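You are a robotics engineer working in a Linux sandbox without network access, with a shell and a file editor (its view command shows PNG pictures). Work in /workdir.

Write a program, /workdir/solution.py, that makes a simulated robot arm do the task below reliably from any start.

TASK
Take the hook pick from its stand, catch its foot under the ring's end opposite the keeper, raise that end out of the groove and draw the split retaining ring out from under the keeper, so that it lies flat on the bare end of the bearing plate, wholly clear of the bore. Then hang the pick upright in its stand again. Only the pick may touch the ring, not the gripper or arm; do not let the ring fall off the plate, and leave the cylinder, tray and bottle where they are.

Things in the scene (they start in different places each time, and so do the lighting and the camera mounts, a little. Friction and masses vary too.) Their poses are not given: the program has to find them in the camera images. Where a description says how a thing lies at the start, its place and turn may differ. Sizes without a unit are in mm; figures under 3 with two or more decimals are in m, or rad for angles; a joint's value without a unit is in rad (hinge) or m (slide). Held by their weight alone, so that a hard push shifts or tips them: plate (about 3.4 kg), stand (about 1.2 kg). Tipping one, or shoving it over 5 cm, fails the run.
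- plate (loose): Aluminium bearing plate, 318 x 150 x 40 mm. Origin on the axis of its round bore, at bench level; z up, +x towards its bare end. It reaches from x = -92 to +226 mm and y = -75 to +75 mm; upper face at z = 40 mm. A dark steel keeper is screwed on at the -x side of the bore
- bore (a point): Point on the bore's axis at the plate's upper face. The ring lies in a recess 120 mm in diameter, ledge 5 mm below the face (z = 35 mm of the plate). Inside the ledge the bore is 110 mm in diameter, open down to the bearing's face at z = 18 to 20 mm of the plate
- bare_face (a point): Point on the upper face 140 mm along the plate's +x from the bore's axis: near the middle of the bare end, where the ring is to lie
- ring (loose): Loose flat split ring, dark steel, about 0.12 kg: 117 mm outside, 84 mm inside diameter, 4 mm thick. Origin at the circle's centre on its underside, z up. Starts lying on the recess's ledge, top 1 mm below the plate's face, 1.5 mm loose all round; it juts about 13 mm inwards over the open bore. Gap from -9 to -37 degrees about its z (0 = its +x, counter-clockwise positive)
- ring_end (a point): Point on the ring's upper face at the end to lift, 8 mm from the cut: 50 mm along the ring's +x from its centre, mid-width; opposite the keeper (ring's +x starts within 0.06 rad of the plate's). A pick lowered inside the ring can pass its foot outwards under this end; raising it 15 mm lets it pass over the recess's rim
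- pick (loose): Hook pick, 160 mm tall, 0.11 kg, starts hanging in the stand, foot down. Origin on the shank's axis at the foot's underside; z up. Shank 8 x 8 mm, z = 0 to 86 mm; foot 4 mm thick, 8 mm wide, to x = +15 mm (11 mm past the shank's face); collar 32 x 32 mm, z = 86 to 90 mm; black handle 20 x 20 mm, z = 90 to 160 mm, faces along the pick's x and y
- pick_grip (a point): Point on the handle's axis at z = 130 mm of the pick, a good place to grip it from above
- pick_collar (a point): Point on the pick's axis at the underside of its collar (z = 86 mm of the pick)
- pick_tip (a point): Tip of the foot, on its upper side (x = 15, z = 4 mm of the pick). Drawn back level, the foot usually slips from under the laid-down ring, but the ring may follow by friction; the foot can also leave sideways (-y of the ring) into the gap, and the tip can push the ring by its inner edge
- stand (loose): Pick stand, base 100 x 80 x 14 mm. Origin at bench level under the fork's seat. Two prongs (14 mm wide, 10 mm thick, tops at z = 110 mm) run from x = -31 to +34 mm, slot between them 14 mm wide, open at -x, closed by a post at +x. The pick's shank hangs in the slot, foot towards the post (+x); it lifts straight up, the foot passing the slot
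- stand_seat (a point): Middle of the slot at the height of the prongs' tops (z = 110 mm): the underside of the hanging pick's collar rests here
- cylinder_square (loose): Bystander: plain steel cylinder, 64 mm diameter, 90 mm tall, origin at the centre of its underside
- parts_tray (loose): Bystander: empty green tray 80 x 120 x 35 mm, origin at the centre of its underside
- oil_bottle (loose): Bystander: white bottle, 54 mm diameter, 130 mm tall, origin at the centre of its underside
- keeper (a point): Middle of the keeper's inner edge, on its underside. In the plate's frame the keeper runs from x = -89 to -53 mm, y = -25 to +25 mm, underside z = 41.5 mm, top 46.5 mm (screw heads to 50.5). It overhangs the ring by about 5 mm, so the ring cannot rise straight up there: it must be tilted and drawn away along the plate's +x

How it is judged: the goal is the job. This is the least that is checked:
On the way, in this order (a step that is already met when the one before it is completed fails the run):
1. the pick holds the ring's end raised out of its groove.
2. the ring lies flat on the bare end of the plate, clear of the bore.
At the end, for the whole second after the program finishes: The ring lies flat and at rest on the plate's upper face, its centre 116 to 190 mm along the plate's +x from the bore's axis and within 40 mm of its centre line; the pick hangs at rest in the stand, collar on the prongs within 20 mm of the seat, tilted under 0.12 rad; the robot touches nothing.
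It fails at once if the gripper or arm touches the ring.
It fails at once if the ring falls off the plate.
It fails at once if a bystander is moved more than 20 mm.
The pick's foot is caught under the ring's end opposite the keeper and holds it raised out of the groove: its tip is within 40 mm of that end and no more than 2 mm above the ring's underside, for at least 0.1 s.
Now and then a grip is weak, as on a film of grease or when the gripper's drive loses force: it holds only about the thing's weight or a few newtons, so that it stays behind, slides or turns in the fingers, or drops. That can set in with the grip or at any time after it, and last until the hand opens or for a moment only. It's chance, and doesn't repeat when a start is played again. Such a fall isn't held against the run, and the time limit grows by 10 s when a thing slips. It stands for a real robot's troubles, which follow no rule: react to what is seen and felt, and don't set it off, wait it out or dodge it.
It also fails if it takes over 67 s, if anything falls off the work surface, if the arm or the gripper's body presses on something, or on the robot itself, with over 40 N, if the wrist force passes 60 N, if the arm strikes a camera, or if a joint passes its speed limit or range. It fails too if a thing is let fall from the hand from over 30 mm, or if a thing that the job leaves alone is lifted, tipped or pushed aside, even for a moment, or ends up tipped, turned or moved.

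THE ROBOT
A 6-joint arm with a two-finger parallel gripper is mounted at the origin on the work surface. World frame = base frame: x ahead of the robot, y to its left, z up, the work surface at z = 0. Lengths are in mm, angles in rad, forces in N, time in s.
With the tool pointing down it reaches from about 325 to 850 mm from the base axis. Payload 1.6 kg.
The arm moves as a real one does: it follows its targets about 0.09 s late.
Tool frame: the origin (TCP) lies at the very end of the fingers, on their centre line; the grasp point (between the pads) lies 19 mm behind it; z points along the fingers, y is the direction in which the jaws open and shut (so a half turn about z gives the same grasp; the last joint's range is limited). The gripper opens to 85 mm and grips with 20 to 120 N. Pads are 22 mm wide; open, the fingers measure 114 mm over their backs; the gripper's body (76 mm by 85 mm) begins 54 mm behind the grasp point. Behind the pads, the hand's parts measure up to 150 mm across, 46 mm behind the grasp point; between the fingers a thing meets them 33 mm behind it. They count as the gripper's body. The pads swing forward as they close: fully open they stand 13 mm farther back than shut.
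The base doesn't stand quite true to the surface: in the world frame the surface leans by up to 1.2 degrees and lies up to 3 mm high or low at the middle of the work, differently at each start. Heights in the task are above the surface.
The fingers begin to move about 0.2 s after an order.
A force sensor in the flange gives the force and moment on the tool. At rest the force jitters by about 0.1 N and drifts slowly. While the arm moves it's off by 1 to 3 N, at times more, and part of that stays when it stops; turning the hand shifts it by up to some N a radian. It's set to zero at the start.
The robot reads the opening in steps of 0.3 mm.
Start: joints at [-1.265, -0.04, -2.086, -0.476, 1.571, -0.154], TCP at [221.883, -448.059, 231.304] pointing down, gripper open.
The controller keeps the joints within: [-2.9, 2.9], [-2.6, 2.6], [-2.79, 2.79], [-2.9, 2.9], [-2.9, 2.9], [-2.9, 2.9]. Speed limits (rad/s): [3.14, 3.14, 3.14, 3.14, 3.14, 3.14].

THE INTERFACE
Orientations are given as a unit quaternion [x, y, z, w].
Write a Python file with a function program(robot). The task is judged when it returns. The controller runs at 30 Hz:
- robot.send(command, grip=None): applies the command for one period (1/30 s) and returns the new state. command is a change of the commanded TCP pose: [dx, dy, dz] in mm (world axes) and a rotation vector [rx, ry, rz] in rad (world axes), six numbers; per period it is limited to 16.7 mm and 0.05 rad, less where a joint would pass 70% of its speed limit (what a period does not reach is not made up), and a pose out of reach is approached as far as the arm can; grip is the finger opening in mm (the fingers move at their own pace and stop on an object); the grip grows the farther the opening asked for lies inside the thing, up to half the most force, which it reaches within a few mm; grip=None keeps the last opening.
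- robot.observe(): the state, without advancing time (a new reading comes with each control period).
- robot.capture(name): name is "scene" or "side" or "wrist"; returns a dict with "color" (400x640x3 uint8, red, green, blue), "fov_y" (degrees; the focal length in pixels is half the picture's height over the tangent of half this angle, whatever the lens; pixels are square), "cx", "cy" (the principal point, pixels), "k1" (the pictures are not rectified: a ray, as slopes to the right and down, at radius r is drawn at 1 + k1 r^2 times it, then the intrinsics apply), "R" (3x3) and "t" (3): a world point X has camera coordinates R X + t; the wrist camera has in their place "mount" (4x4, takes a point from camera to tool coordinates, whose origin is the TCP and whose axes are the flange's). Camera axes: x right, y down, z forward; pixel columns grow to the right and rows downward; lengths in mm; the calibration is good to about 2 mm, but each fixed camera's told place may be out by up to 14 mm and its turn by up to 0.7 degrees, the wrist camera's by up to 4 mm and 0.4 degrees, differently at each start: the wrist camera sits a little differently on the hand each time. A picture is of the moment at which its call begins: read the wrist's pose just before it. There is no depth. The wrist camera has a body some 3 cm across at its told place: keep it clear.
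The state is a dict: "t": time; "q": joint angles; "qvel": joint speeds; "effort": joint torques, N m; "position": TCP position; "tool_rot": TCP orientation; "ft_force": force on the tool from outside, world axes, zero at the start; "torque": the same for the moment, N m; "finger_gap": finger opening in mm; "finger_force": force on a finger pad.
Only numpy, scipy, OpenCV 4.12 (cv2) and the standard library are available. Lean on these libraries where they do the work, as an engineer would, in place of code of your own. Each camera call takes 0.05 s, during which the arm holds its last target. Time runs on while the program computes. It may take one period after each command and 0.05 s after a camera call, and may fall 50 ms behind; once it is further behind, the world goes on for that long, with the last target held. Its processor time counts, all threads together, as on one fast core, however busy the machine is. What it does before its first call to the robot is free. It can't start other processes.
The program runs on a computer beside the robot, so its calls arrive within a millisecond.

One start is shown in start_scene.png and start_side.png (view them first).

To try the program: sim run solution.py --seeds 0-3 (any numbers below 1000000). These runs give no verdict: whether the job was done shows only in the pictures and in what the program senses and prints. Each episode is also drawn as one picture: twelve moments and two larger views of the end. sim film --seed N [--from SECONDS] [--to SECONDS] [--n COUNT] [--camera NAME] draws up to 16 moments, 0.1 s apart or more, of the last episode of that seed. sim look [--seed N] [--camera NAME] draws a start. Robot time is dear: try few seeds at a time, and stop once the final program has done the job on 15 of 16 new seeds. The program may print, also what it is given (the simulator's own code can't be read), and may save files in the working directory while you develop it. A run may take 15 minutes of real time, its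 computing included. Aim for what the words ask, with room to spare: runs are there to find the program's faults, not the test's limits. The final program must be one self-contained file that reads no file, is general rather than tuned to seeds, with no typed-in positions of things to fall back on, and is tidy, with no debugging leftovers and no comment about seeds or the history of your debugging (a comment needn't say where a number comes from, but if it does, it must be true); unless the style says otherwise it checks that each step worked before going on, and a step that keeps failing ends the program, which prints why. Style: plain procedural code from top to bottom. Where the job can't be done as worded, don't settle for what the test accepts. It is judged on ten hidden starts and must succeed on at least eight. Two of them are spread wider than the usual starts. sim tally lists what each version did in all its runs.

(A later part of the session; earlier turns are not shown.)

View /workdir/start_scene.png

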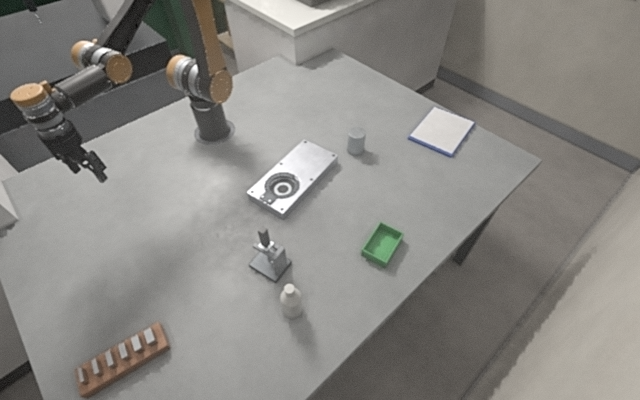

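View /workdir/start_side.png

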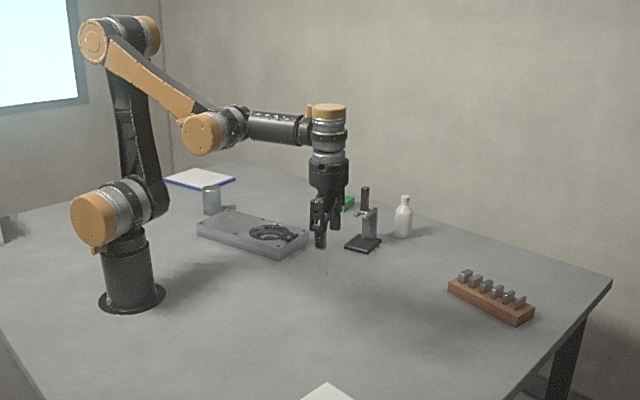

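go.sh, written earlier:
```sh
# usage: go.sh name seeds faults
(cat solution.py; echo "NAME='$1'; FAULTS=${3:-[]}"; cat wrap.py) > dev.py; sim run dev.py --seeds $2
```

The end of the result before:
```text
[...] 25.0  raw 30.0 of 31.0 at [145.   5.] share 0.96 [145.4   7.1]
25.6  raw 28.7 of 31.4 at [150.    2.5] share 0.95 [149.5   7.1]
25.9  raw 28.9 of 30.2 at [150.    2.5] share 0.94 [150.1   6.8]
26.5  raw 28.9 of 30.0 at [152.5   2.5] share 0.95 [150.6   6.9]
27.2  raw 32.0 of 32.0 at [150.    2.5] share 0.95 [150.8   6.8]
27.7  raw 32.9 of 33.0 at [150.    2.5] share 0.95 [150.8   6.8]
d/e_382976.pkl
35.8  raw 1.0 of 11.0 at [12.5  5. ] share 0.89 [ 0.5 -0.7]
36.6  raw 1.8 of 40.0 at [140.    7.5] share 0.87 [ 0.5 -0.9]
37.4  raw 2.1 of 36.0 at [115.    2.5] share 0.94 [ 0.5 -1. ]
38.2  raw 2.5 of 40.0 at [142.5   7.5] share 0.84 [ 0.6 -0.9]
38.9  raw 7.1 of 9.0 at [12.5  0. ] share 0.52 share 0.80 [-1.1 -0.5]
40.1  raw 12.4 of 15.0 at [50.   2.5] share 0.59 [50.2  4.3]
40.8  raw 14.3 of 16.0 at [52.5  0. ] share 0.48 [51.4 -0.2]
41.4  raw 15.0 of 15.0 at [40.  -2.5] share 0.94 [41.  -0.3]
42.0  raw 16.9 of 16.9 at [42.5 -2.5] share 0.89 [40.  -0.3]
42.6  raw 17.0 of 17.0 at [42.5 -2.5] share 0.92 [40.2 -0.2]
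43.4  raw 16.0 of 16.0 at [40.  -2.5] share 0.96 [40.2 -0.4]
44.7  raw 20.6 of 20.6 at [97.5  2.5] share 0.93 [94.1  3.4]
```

```bash
cd /workdir; md5sum solution.py; sim run solution.py --seeds 200-207
```

```text
e10fd43b659486c51bab8a040c9a1d29  solution.py
seed 200: ran (32.02 s, 0.99 s of it while the program computed)
  peaks (forces smoothed over 0.04 s; joint_speed as a share of its limit): {'wrist_N': 5.7, 'joint_speed': 0.55}
  printed:
    Done: the ring lies at (154, 1) mm on the plate and the pick hangs 1 mm from its seat.
seed 201: ran (32.48 s, 1.08 s of it while the program computed)
  peaks (forces smoothed over 0.04 s; joint_speed as a share of its limit): {'wrist_N': 6.68, 'joint_speed': 0.34}
  printed:
    Done: the ring lies at (152, -1) mm on the plate and the pick hangs 1 mm from its seat.
seed 202: ran (32.65 s, 1.25 s of it while the program computed)
  peaks (forces smoothed over 0.04 s; joint_speed as a share of its limit): {'wrist_N': 5.46, 'joint_speed': 0.31}
  printed:
    Done: the ring lies at (155, -1) mm on the plate and the pick hangs 1 mm from its seat.
seed 203: ran (32.64 s, 1.07 s of it while the program computed)
  peaks (forces smoothed over 0.04 s; joint_speed as a share of its limit): {'wrist_N': 6.88, 'joint_speed': 0.57}
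  printed:
    Done: the ring lies at (159, 2) mm on the plate and the pick hangs 1 mm from its seat.
seed 204: ran (32.66 s, 0.96 s of it while the program computed)
  peaks (forces smoothed over 0.04 s; joint_speed as a share of its limit): {'wrist_N': 4.0, 'joint_speed': 0.34}
  printed:
    Done: the ring lies at (155, 1) mm on the plate and the pick hangs 0 mm from its seat.
seed 205: ran (31.3 s, 1.2 s of it while the program computed)
  peaks (forces smoothed over 0.04 s; joint_speed as a share of its limit): {'wrist_N': 6.08, 'joint_speed': 0.33}
  printed:
    Done: the ring lies at (154, 2) mm on the plate and the pick hangs 3 mm from its seat.
seed 206: ran (31.16 s, 1.02 s of it while the program computed)
  peaks (forces smoothed over 0.04 s; joint_speed as a share of its limit): {'wrist_N': 6.21, 'joint_speed': 0.3}
  printed:
    Done: the ring lies at (155, -1) mm on the plate and the pick hangs 2 mm from its seat.
seed 207: ran (31.57 s, 1.07 s of it while the program computed)
  peaks (forces smoothed over 0.04 s; joint_speed as a share of its limit): {'wrist_N': 6.47, 'joint_speed': 0.59}
  printed:
    Done: the ring lies at (156, 2) mm on the plate and the pick hangs 3 mm from its seat.
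seed 200 drawn, picture: /workdir/pics/film_48_200.png
seed 201 drawn, picture: /workdir/pics/film_48_201.png
seed 202 drawn, picture: /workdir/pics/film_48_202.png
seed 203 drawn, picture: /workdir/pics/film_48_203.png
seed 204 drawn, picture: /workdir/pics/film_48_204.png
seed 205 drawn, picture: /workdir/pics/film_48_205.png
seed 206 drawn, picture: /workdir/pics/film_48_206.png
seed 207 drawn, picture: /workdir/pics/film_48_207.png
8 run
```

```bash
cd /workdir; sim run solution.py --seeds 208-215; python3 - <<'E'
import cv2,glob,numpy as np
for name,seeds in (('m.png',range(200,208)),('m2.png',range(208,216))):
    ims=[]
    for s in seeds:
        im=cv2.imread(sorted(glob.glob(f'pics/film_*_{s}.png'))[-1])
        t=np.hstack([np.vstack([im[:225,:300],im[450:675,900:1200]]),im[675:1125,600:1200]]);cv2.putText(t,str(s),(800,30),0,.9,(0,255,255),2);ims.append(t)
    cv2.imwrite(name,np.vstack([np.hstack(ims[i:i+2]) for i in range(0,8,2)]))
E
```

View /workdir/m.png

View /workdir/m2.png

```text
seed 208: ran (47.25 s, 0.97 s of it while the program computed)
  peaks (forces smoothed over 0.04 s; joint_speed as a share of its limit): {'wrist_N': 7.21, 'joint_speed': 0.55}
  printed:
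    The grip on the pick is poor: putting it back to grip it again.
    The grip on the pick is poor: putting it back to grip it again.
    The ring has not come along: backing out.
    Done: the ring lies at (150, 4) mm on the plate and the pick hangs 2 mm from its seat.
seed 209: ran (30.68 s, 1.05 s of it while the program computed)
  peaks (forces smoothed over 0.04 s; joint_speed as a share of its limit): {'wrist_N': 6.95, 'joint_speed': 0.26}
  printed:
    Done: the ring lies at (154, 1) mm on the plate and the pick hangs 2 mm from its seat.
seed 210: ran (30.82 s, 0.95 s of it while the program computed)
  peaks (forces smoothed over 0.04 s; joint_speed as a share of its limit): {'wrist_N': 6.14, 'joint_speed': 0.6}
  printed:
    Done: the ring lies at (152, 1) mm on the plate and the pick hangs 1 mm from its seat.
seed 211: ran (33.2 s, 1.27 s of it while the program computed)
  peaks (forces smoothed over 0.04 s; joint_speed as a share of its limit): {'wrist_N': 6.74, 'joint_speed': 0.57}
  printed:
    Done: the ring lies at (155, -0) mm on the plate and the pick hangs 1 mm from its seat.
seed 212: ran (31.81 s, 1.18 s of it while the program computed)
  peaks (forces smoothed over 0.04 s; joint_speed as a share of its limit): {'wrist_N': 6.64, 'joint_speed': 0.28}
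  printed:
    Done: the ring lies at (154, 0) mm on the plate and the pick hangs 2 mm from its seat.
seed 213: ran (30.68 s, 1.05 s of it while the program computed)
  peaks (forces smoothed over 0.04 s; joint_speed as a share of its limit): {'wrist_N': 8.26, 'joint_speed': 0.6}
  printed:
    Done: the ring lies at (156, 1) mm on the plate and the pick hangs 2 mm from its seat.
seed 214: ran (33.27 s, 1.1 s of it while the program computed)
  peaks (forces smoothed over 0.04 s; joint_speed as a share of its limit): {'wrist_N': 6.08, 'joint_speed': 0.57}
  printed:
    Done: the ring lies at (155, 2) mm on the plate and the pick hangs 2 mm from its seat.
seed 215: ran (32.92 s, 0.92 s of it while the program computed)
  peaks (forces smoothed over 0.04 s; joint_speed as a share of its limit): {'wrist_N': 7.05, 'joint_speed': 0.33}
  printed:
    Done: the ring lies at (154, 1) mm on the plate and the pick hangs 2 mm from its seat.
seed 208 drawn, picture: /workdir/pics/film_56_208.png
seed 209 drawn, picture: /workdir/pics/film_56_209.png
seed 210 drawn, picture: /workdir/pics/film_56_210.png
seed 211 drawn, picture: /workdir/pics/film_56_211.png
seed 212 drawn, picture: /workdir/pics/film_56_212.png
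seed 213 drawn, picture: /workdir/pics/film_56_213.png
seed 214 drawn, picture: /workdir/pics/film_56_214.png
seed 215 drawn, picture: /workdir/pics/film_56_215.png
8 run
```

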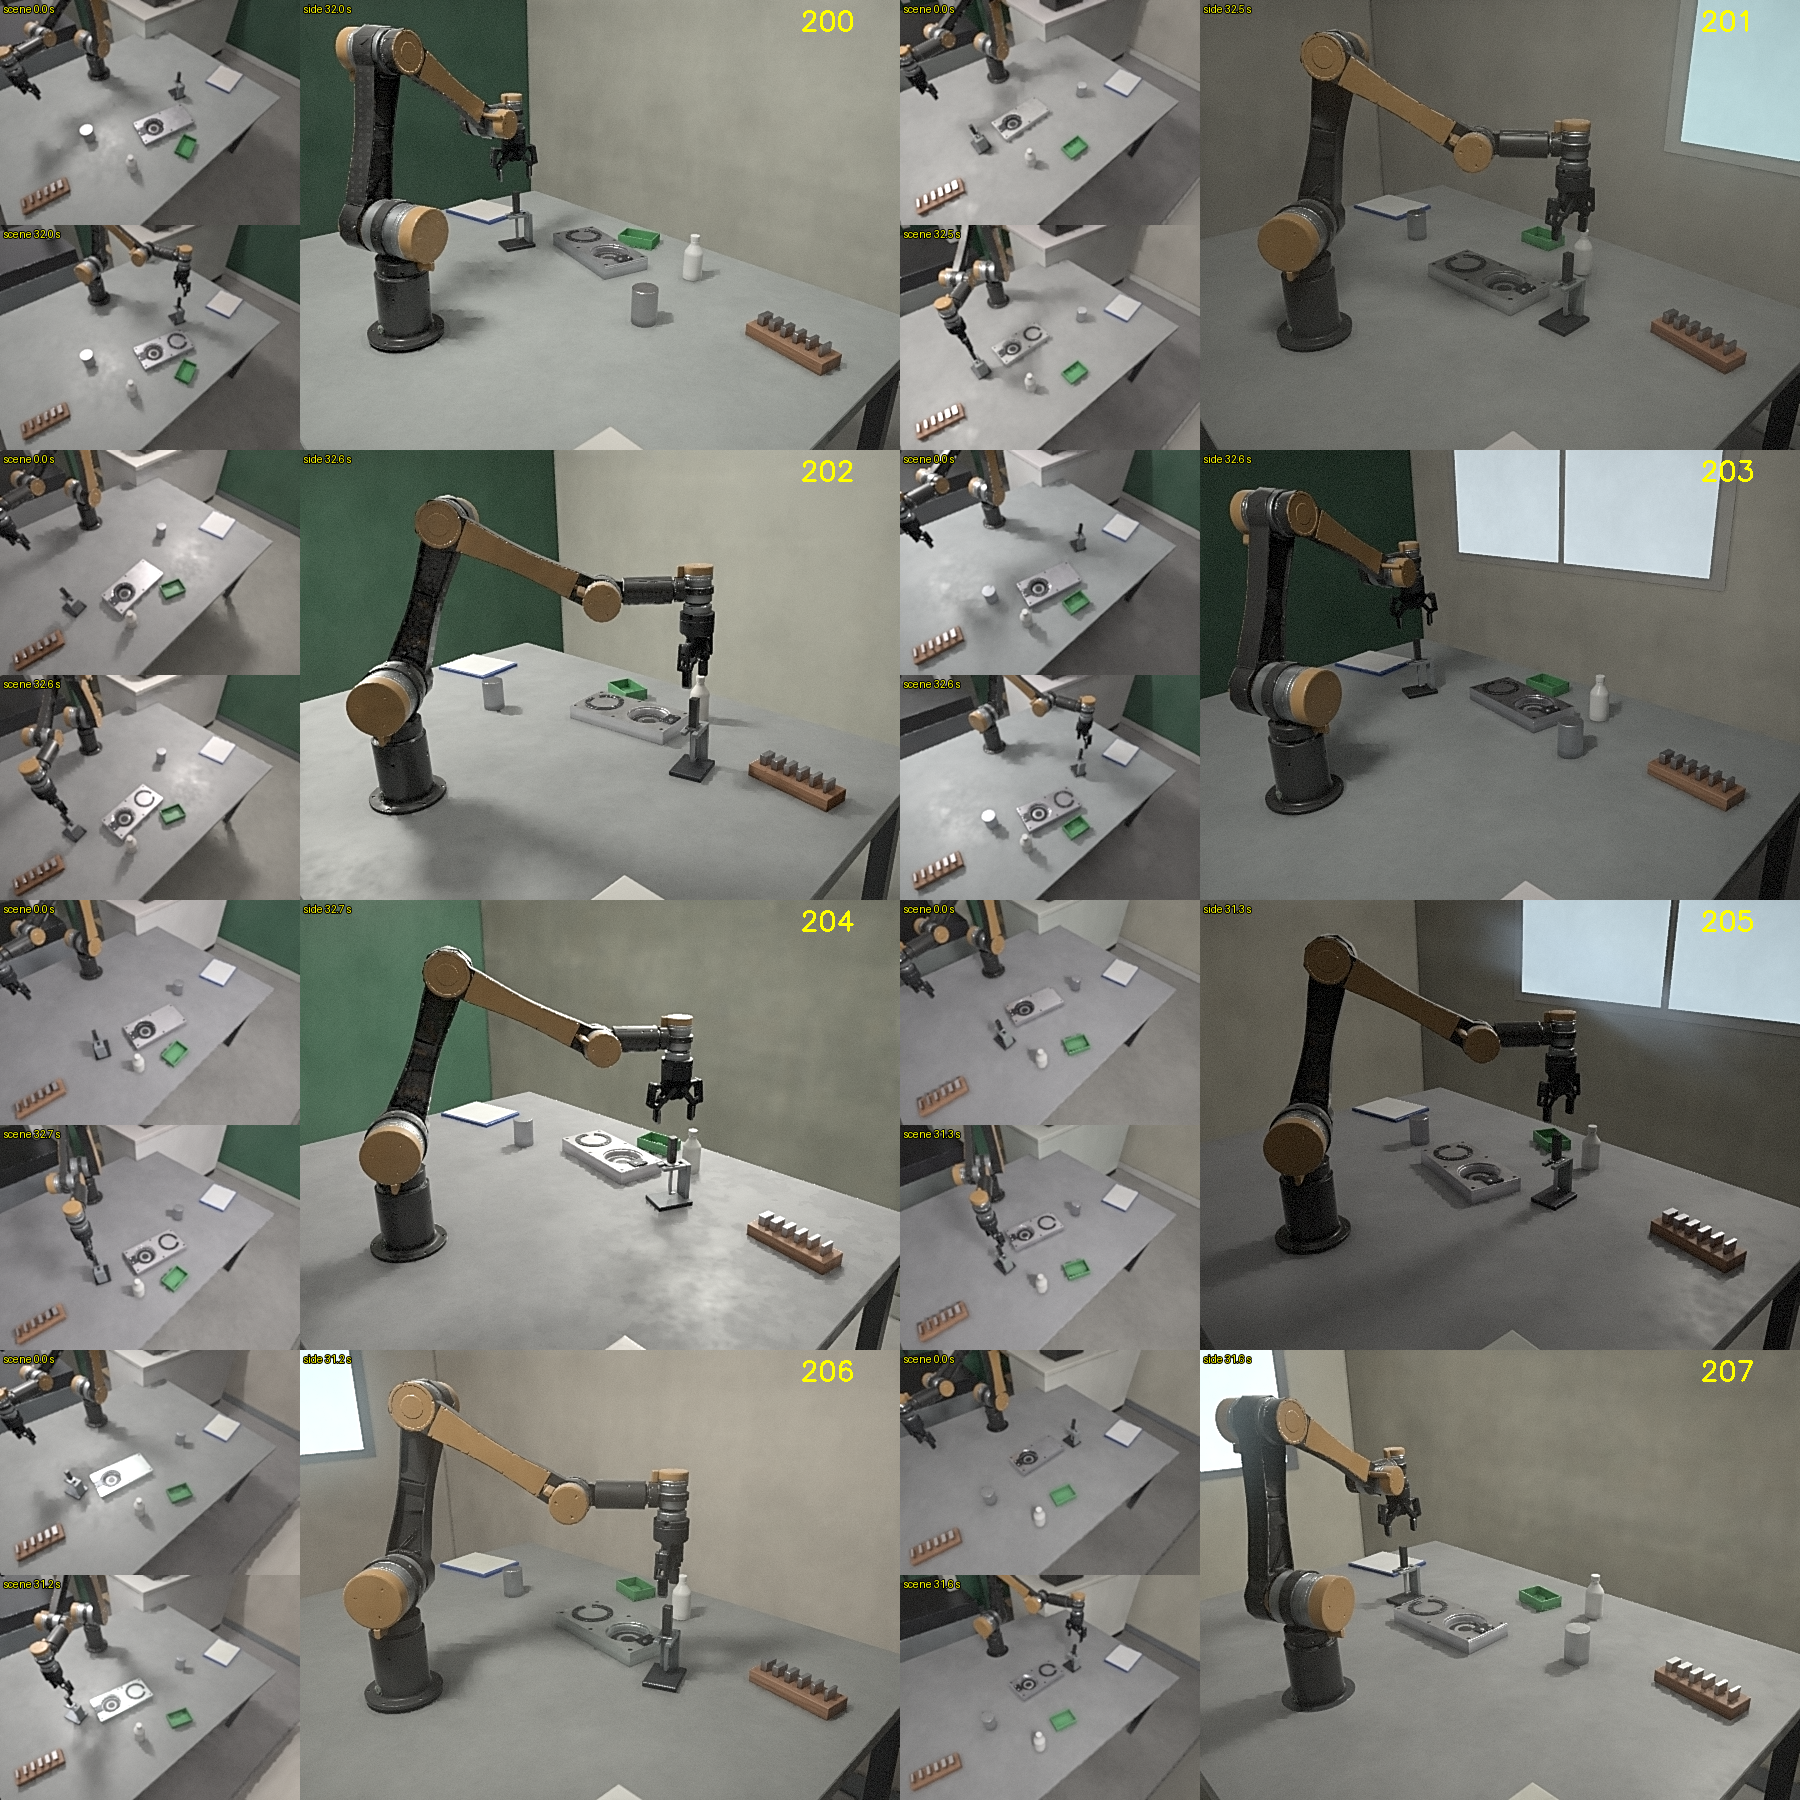

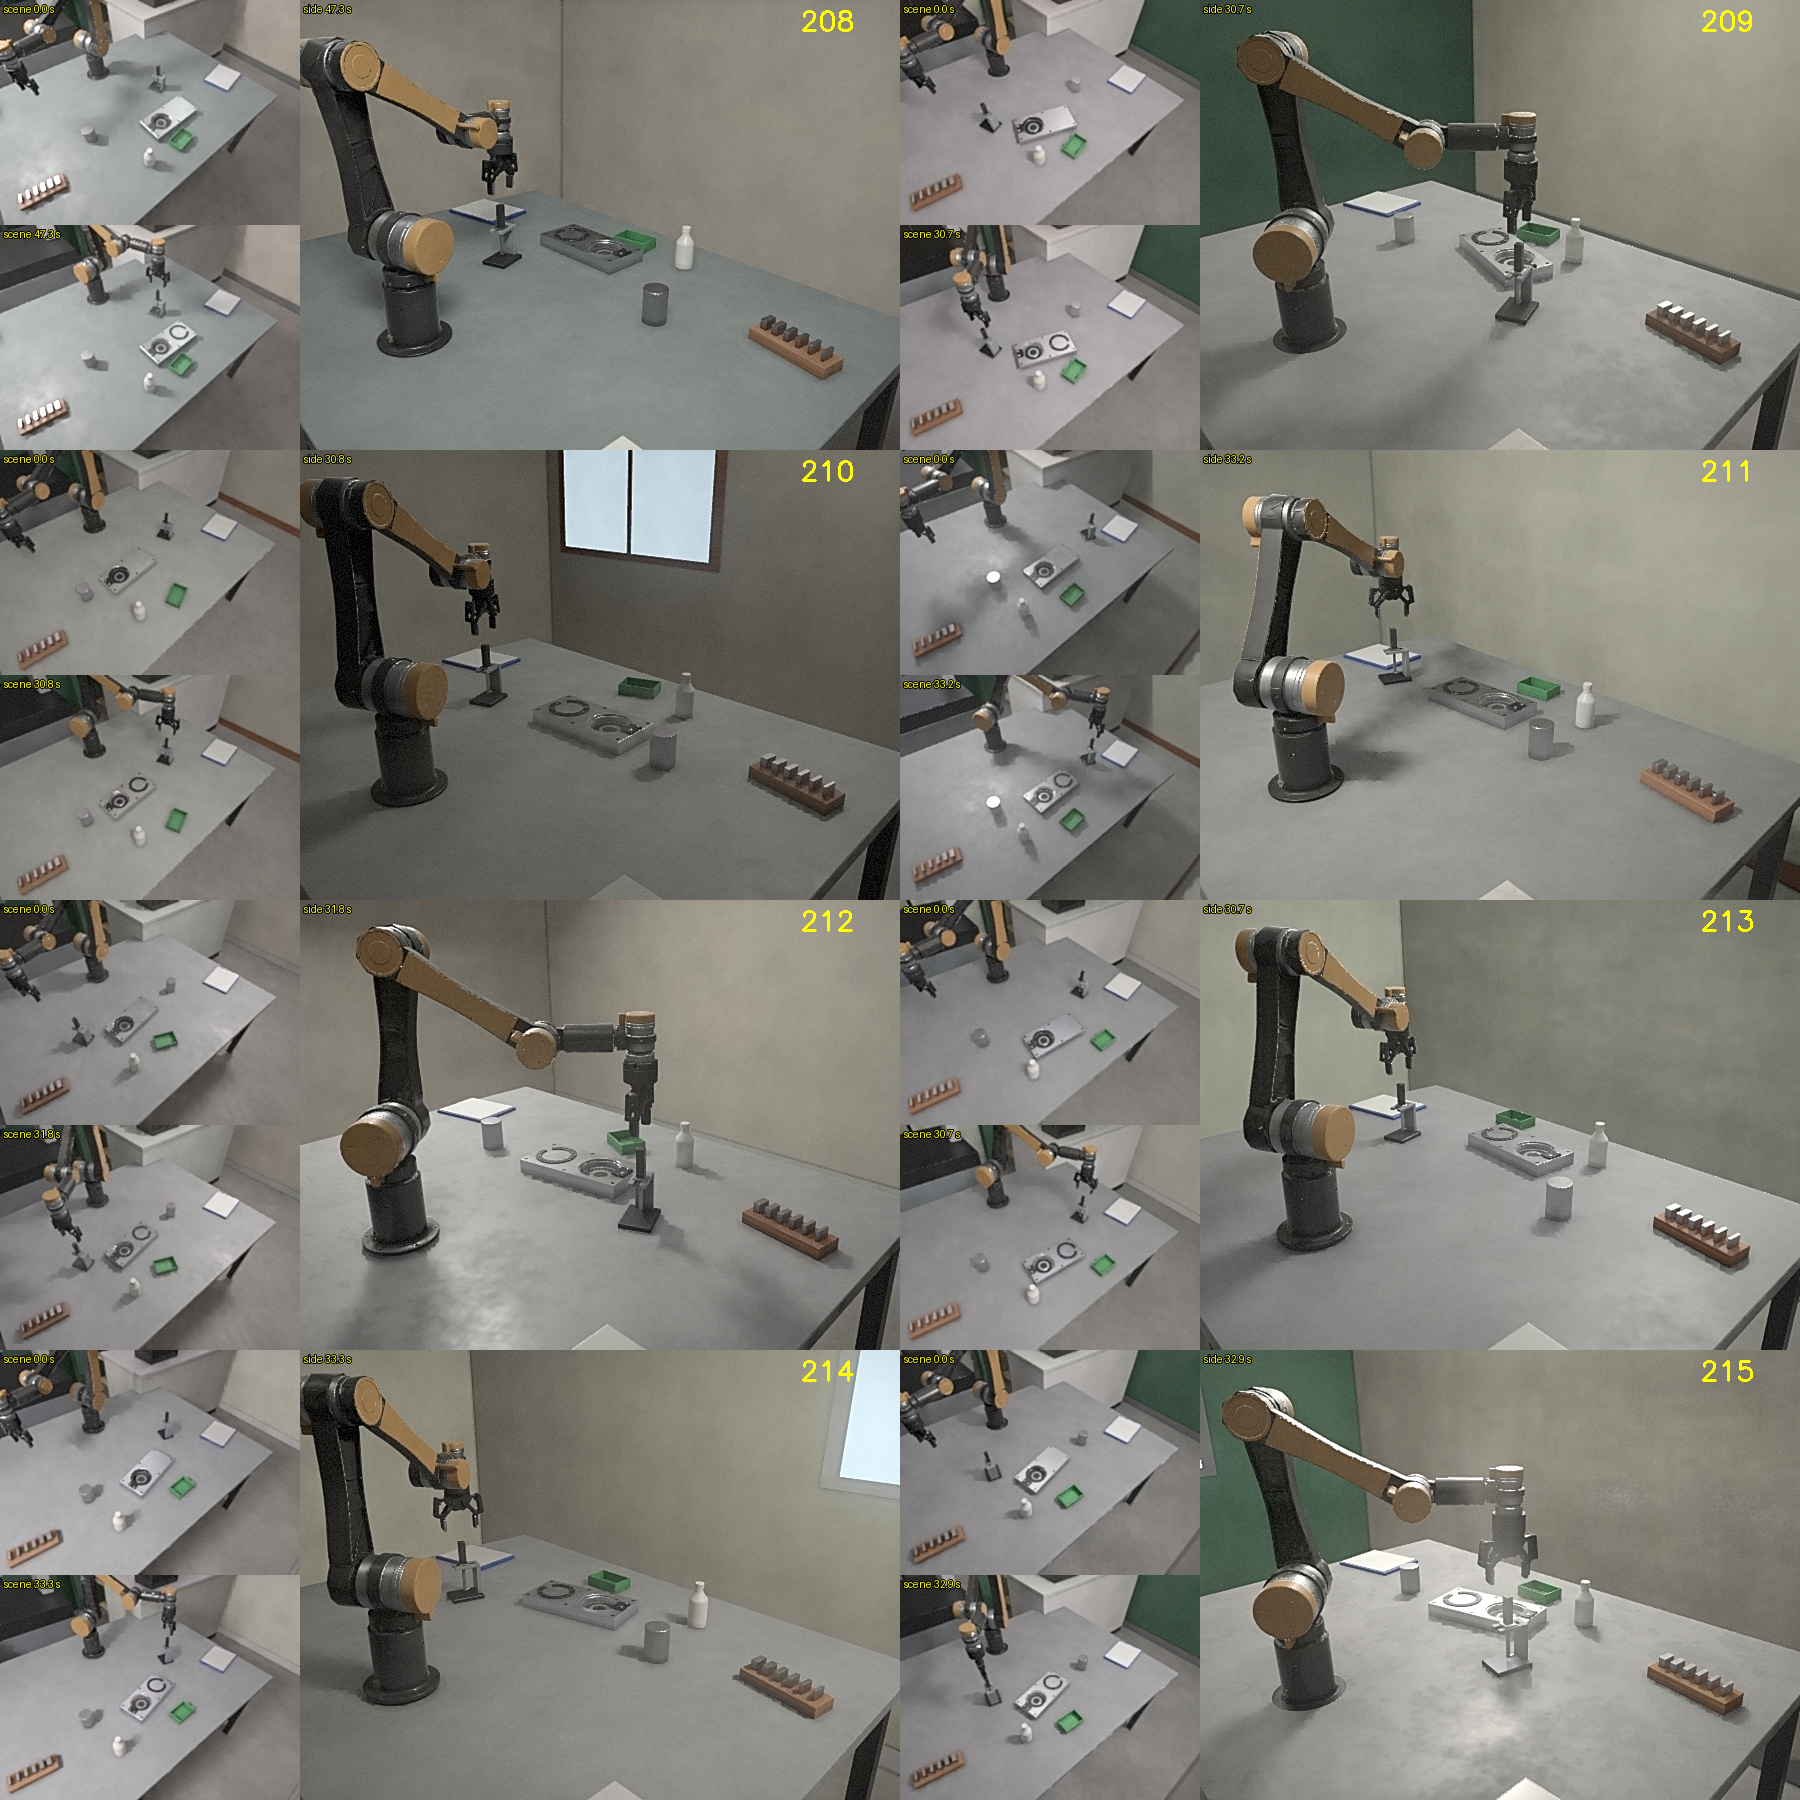

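```bash
cd /workdir; sim film --seed 208 --from 26 --to 37 --n 12 --camera wrist; md5sum solution.py; grep -n -i -E 'seed|dbg|debug|open\(|pickle' solution.py; sim tally | tail -40; mkdir -p dev && mv act1.py caps.py dbg.py dev.py e0.py e1.py go.sh kin.py lg.py mkdbg.py mont.py r0.py s_dbg.py t[0-9]*.py v0.py vis.py wrap.py zoom.py m.png m2.png d dev/; ls
```

```text
picture: /workdir/pics/part_3_208.png
e10fd43b659486c51bab8a040c9a1d29  solution.py
versions 1-10: 21 runs
version 11, dev.py: 2 runs, on seeds 11-12; peak wrist force 8 N, highest fall 110 mm, largest shift of a thing to be left alone 0 mm
version 12, dev.py: 1 runs, on seeds 11; peak wrist force 28 N, highest fall 78 mm, largest shift of a thing to be left alone 0 mm
version 13, dev.py: 1 runs, on seeds 11; peak wrist force 2 N, highest fall 69 mm, largest shift of a thing to be left alone 0 mm
version 14, dev.py: 1 runs, on seeds 11; peak wrist force 6 N, highest fall 76 mm, largest shift of a thing to be left alone 0 mm
version 15, dev.py: 1 runs, on seeds 13; peak wrist force 3 N, highest fall 75 mm, largest shift of a thing to be left alone 0 mm
version 16, dev.py: 1 runs, on seeds 13; peak wrist force 4 N, highest fall 80 mm, largest shift of a thing to be left alone 0 mm
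version 17, dev.py: 1 runs, on seeds 14; peak wrist force 7 N, highest fall 9 mm, largest shift of a thing to be left alone 2 mm
version 18, dev.py: 1 runs, on seeds 14; peak wrist force 4 N, highest fall 6 mm, largest shift of a thing to be left alone 0 mm
version 19, dev.py: 1 runs, on seeds 15; peak wrist force 9 N, highest fall 6 mm, largest shift of a thing to be left alone 0 mm
version 20, solution.py: 8 runs, on seeds 100-107; peak wrist force 9 N, highest fall 1 mm, largest shift of a thing to be left alone 0 mm
version 21, dev.py: 1 runs, on seeds 100; peak wrist force 6 N, highest fall 1 mm, largest shift of a thing to be left alone 0 mm
version 22, solution.py as it stands: 16 runs, on seeds 200-215; peak wrist force 8 N, highest fall 2 mm, largest shift of a thing to be left alone 0 mm
dev
pics
solution.py
start_scene.png
start_side.png
```

View /workdir/pics/part_3_208.png

```bash
cd /workdir && md5sum solution.py && sim tally | tail -30
```

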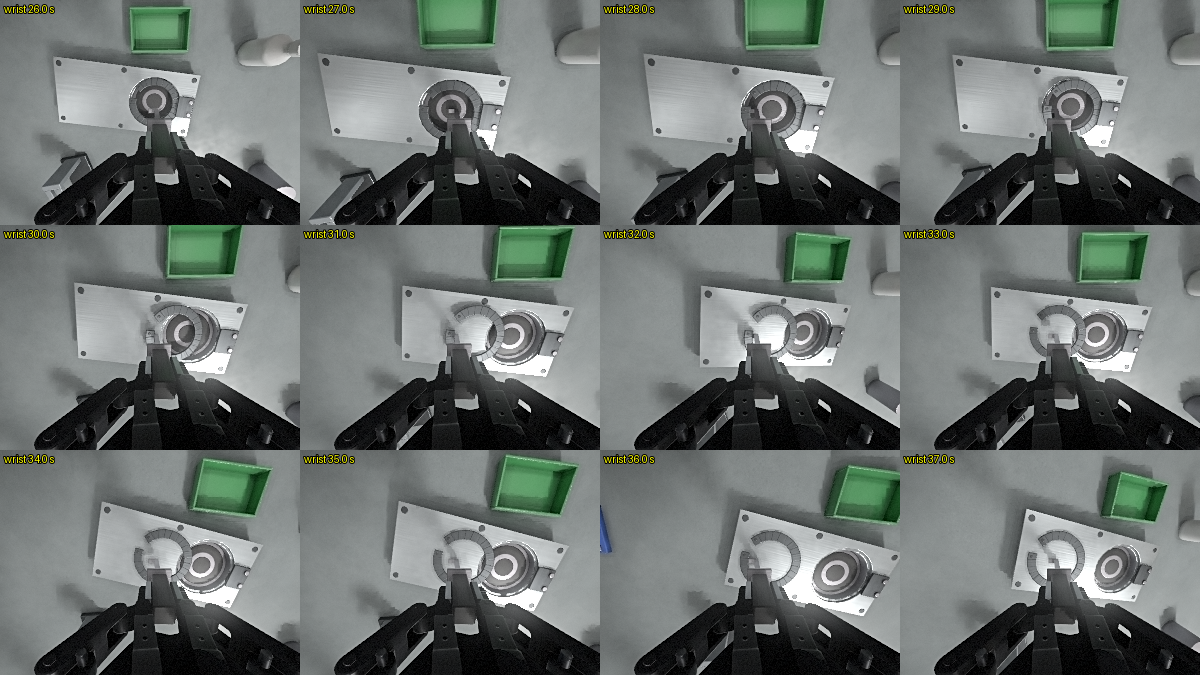

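```text
e10fd43b659486c51bab8a040c9a1d29  solution.py
versions 1-10: 21 runs
version 11, dev.py: 2 runs, on seeds 11-12; peak wrist force 8 N, highest fall 110 mm, largest shift of a thing to be left alone 0 mm
version 12, dev.py: 1 runs, on seeds 11; peak wrist force 28 N, highest fall 78 mm, largest shift of a thing to be left alone 0 mm
version 13, dev.py: 1 runs, on seeds 11; peak wrist force 2 N, highest fall 69 mm, largest shift of a thing to be left alone 0 mm
version 14, dev.py: 1 runs, on seeds 11; peak wrist force 6 N, highest fall 76 mm, largest shift of a thing to be left alone 0 mm
version 15, dev.py: 1 runs, on seeds 13; peak wrist force 3 N, highest fall 75 mm, largest shift of a thing to be left alone 0 mm
version 16, dev.py: 1 runs, on seeds 13; peak wrist force 4 N, highest fall 80 mm, largest shift of a thing to be left alone 0 mm
version 17, dev.py: 1 runs, on seeds 14; peak wrist force 7 N, highest fall 9 mm, largest shift of a thing to be left alone 2 mm
version 18, dev.py: 1 runs, on seeds 14; peak wrist force 4 N, highest fall 6 mm, largest shift of a thing to be left alone 0 mm
version 19, dev.py: 1 runs, on seeds 15; peak wrist force 9 N, highest fall 6 mm, largest shift of a thing to be left alone 0 mm
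version 20, solution.py: 8 runs, on seeds 100-107; peak wrist force 9 N, highest fall 1 mm, largest shift of a thing to be left alone 0 mm
version 21, dev.py: 1 runs, on seeds 100; peak wrist force 6 N, highest fall 1 mm, largest shift of a thing to be left alone 0 mm
version 22, solution.py as it stands: 16 runs, on seeds 200-215; peak wrist force 8 N, highest fall 2 mm, largest shift of a thing to be left alone 0 mm
```

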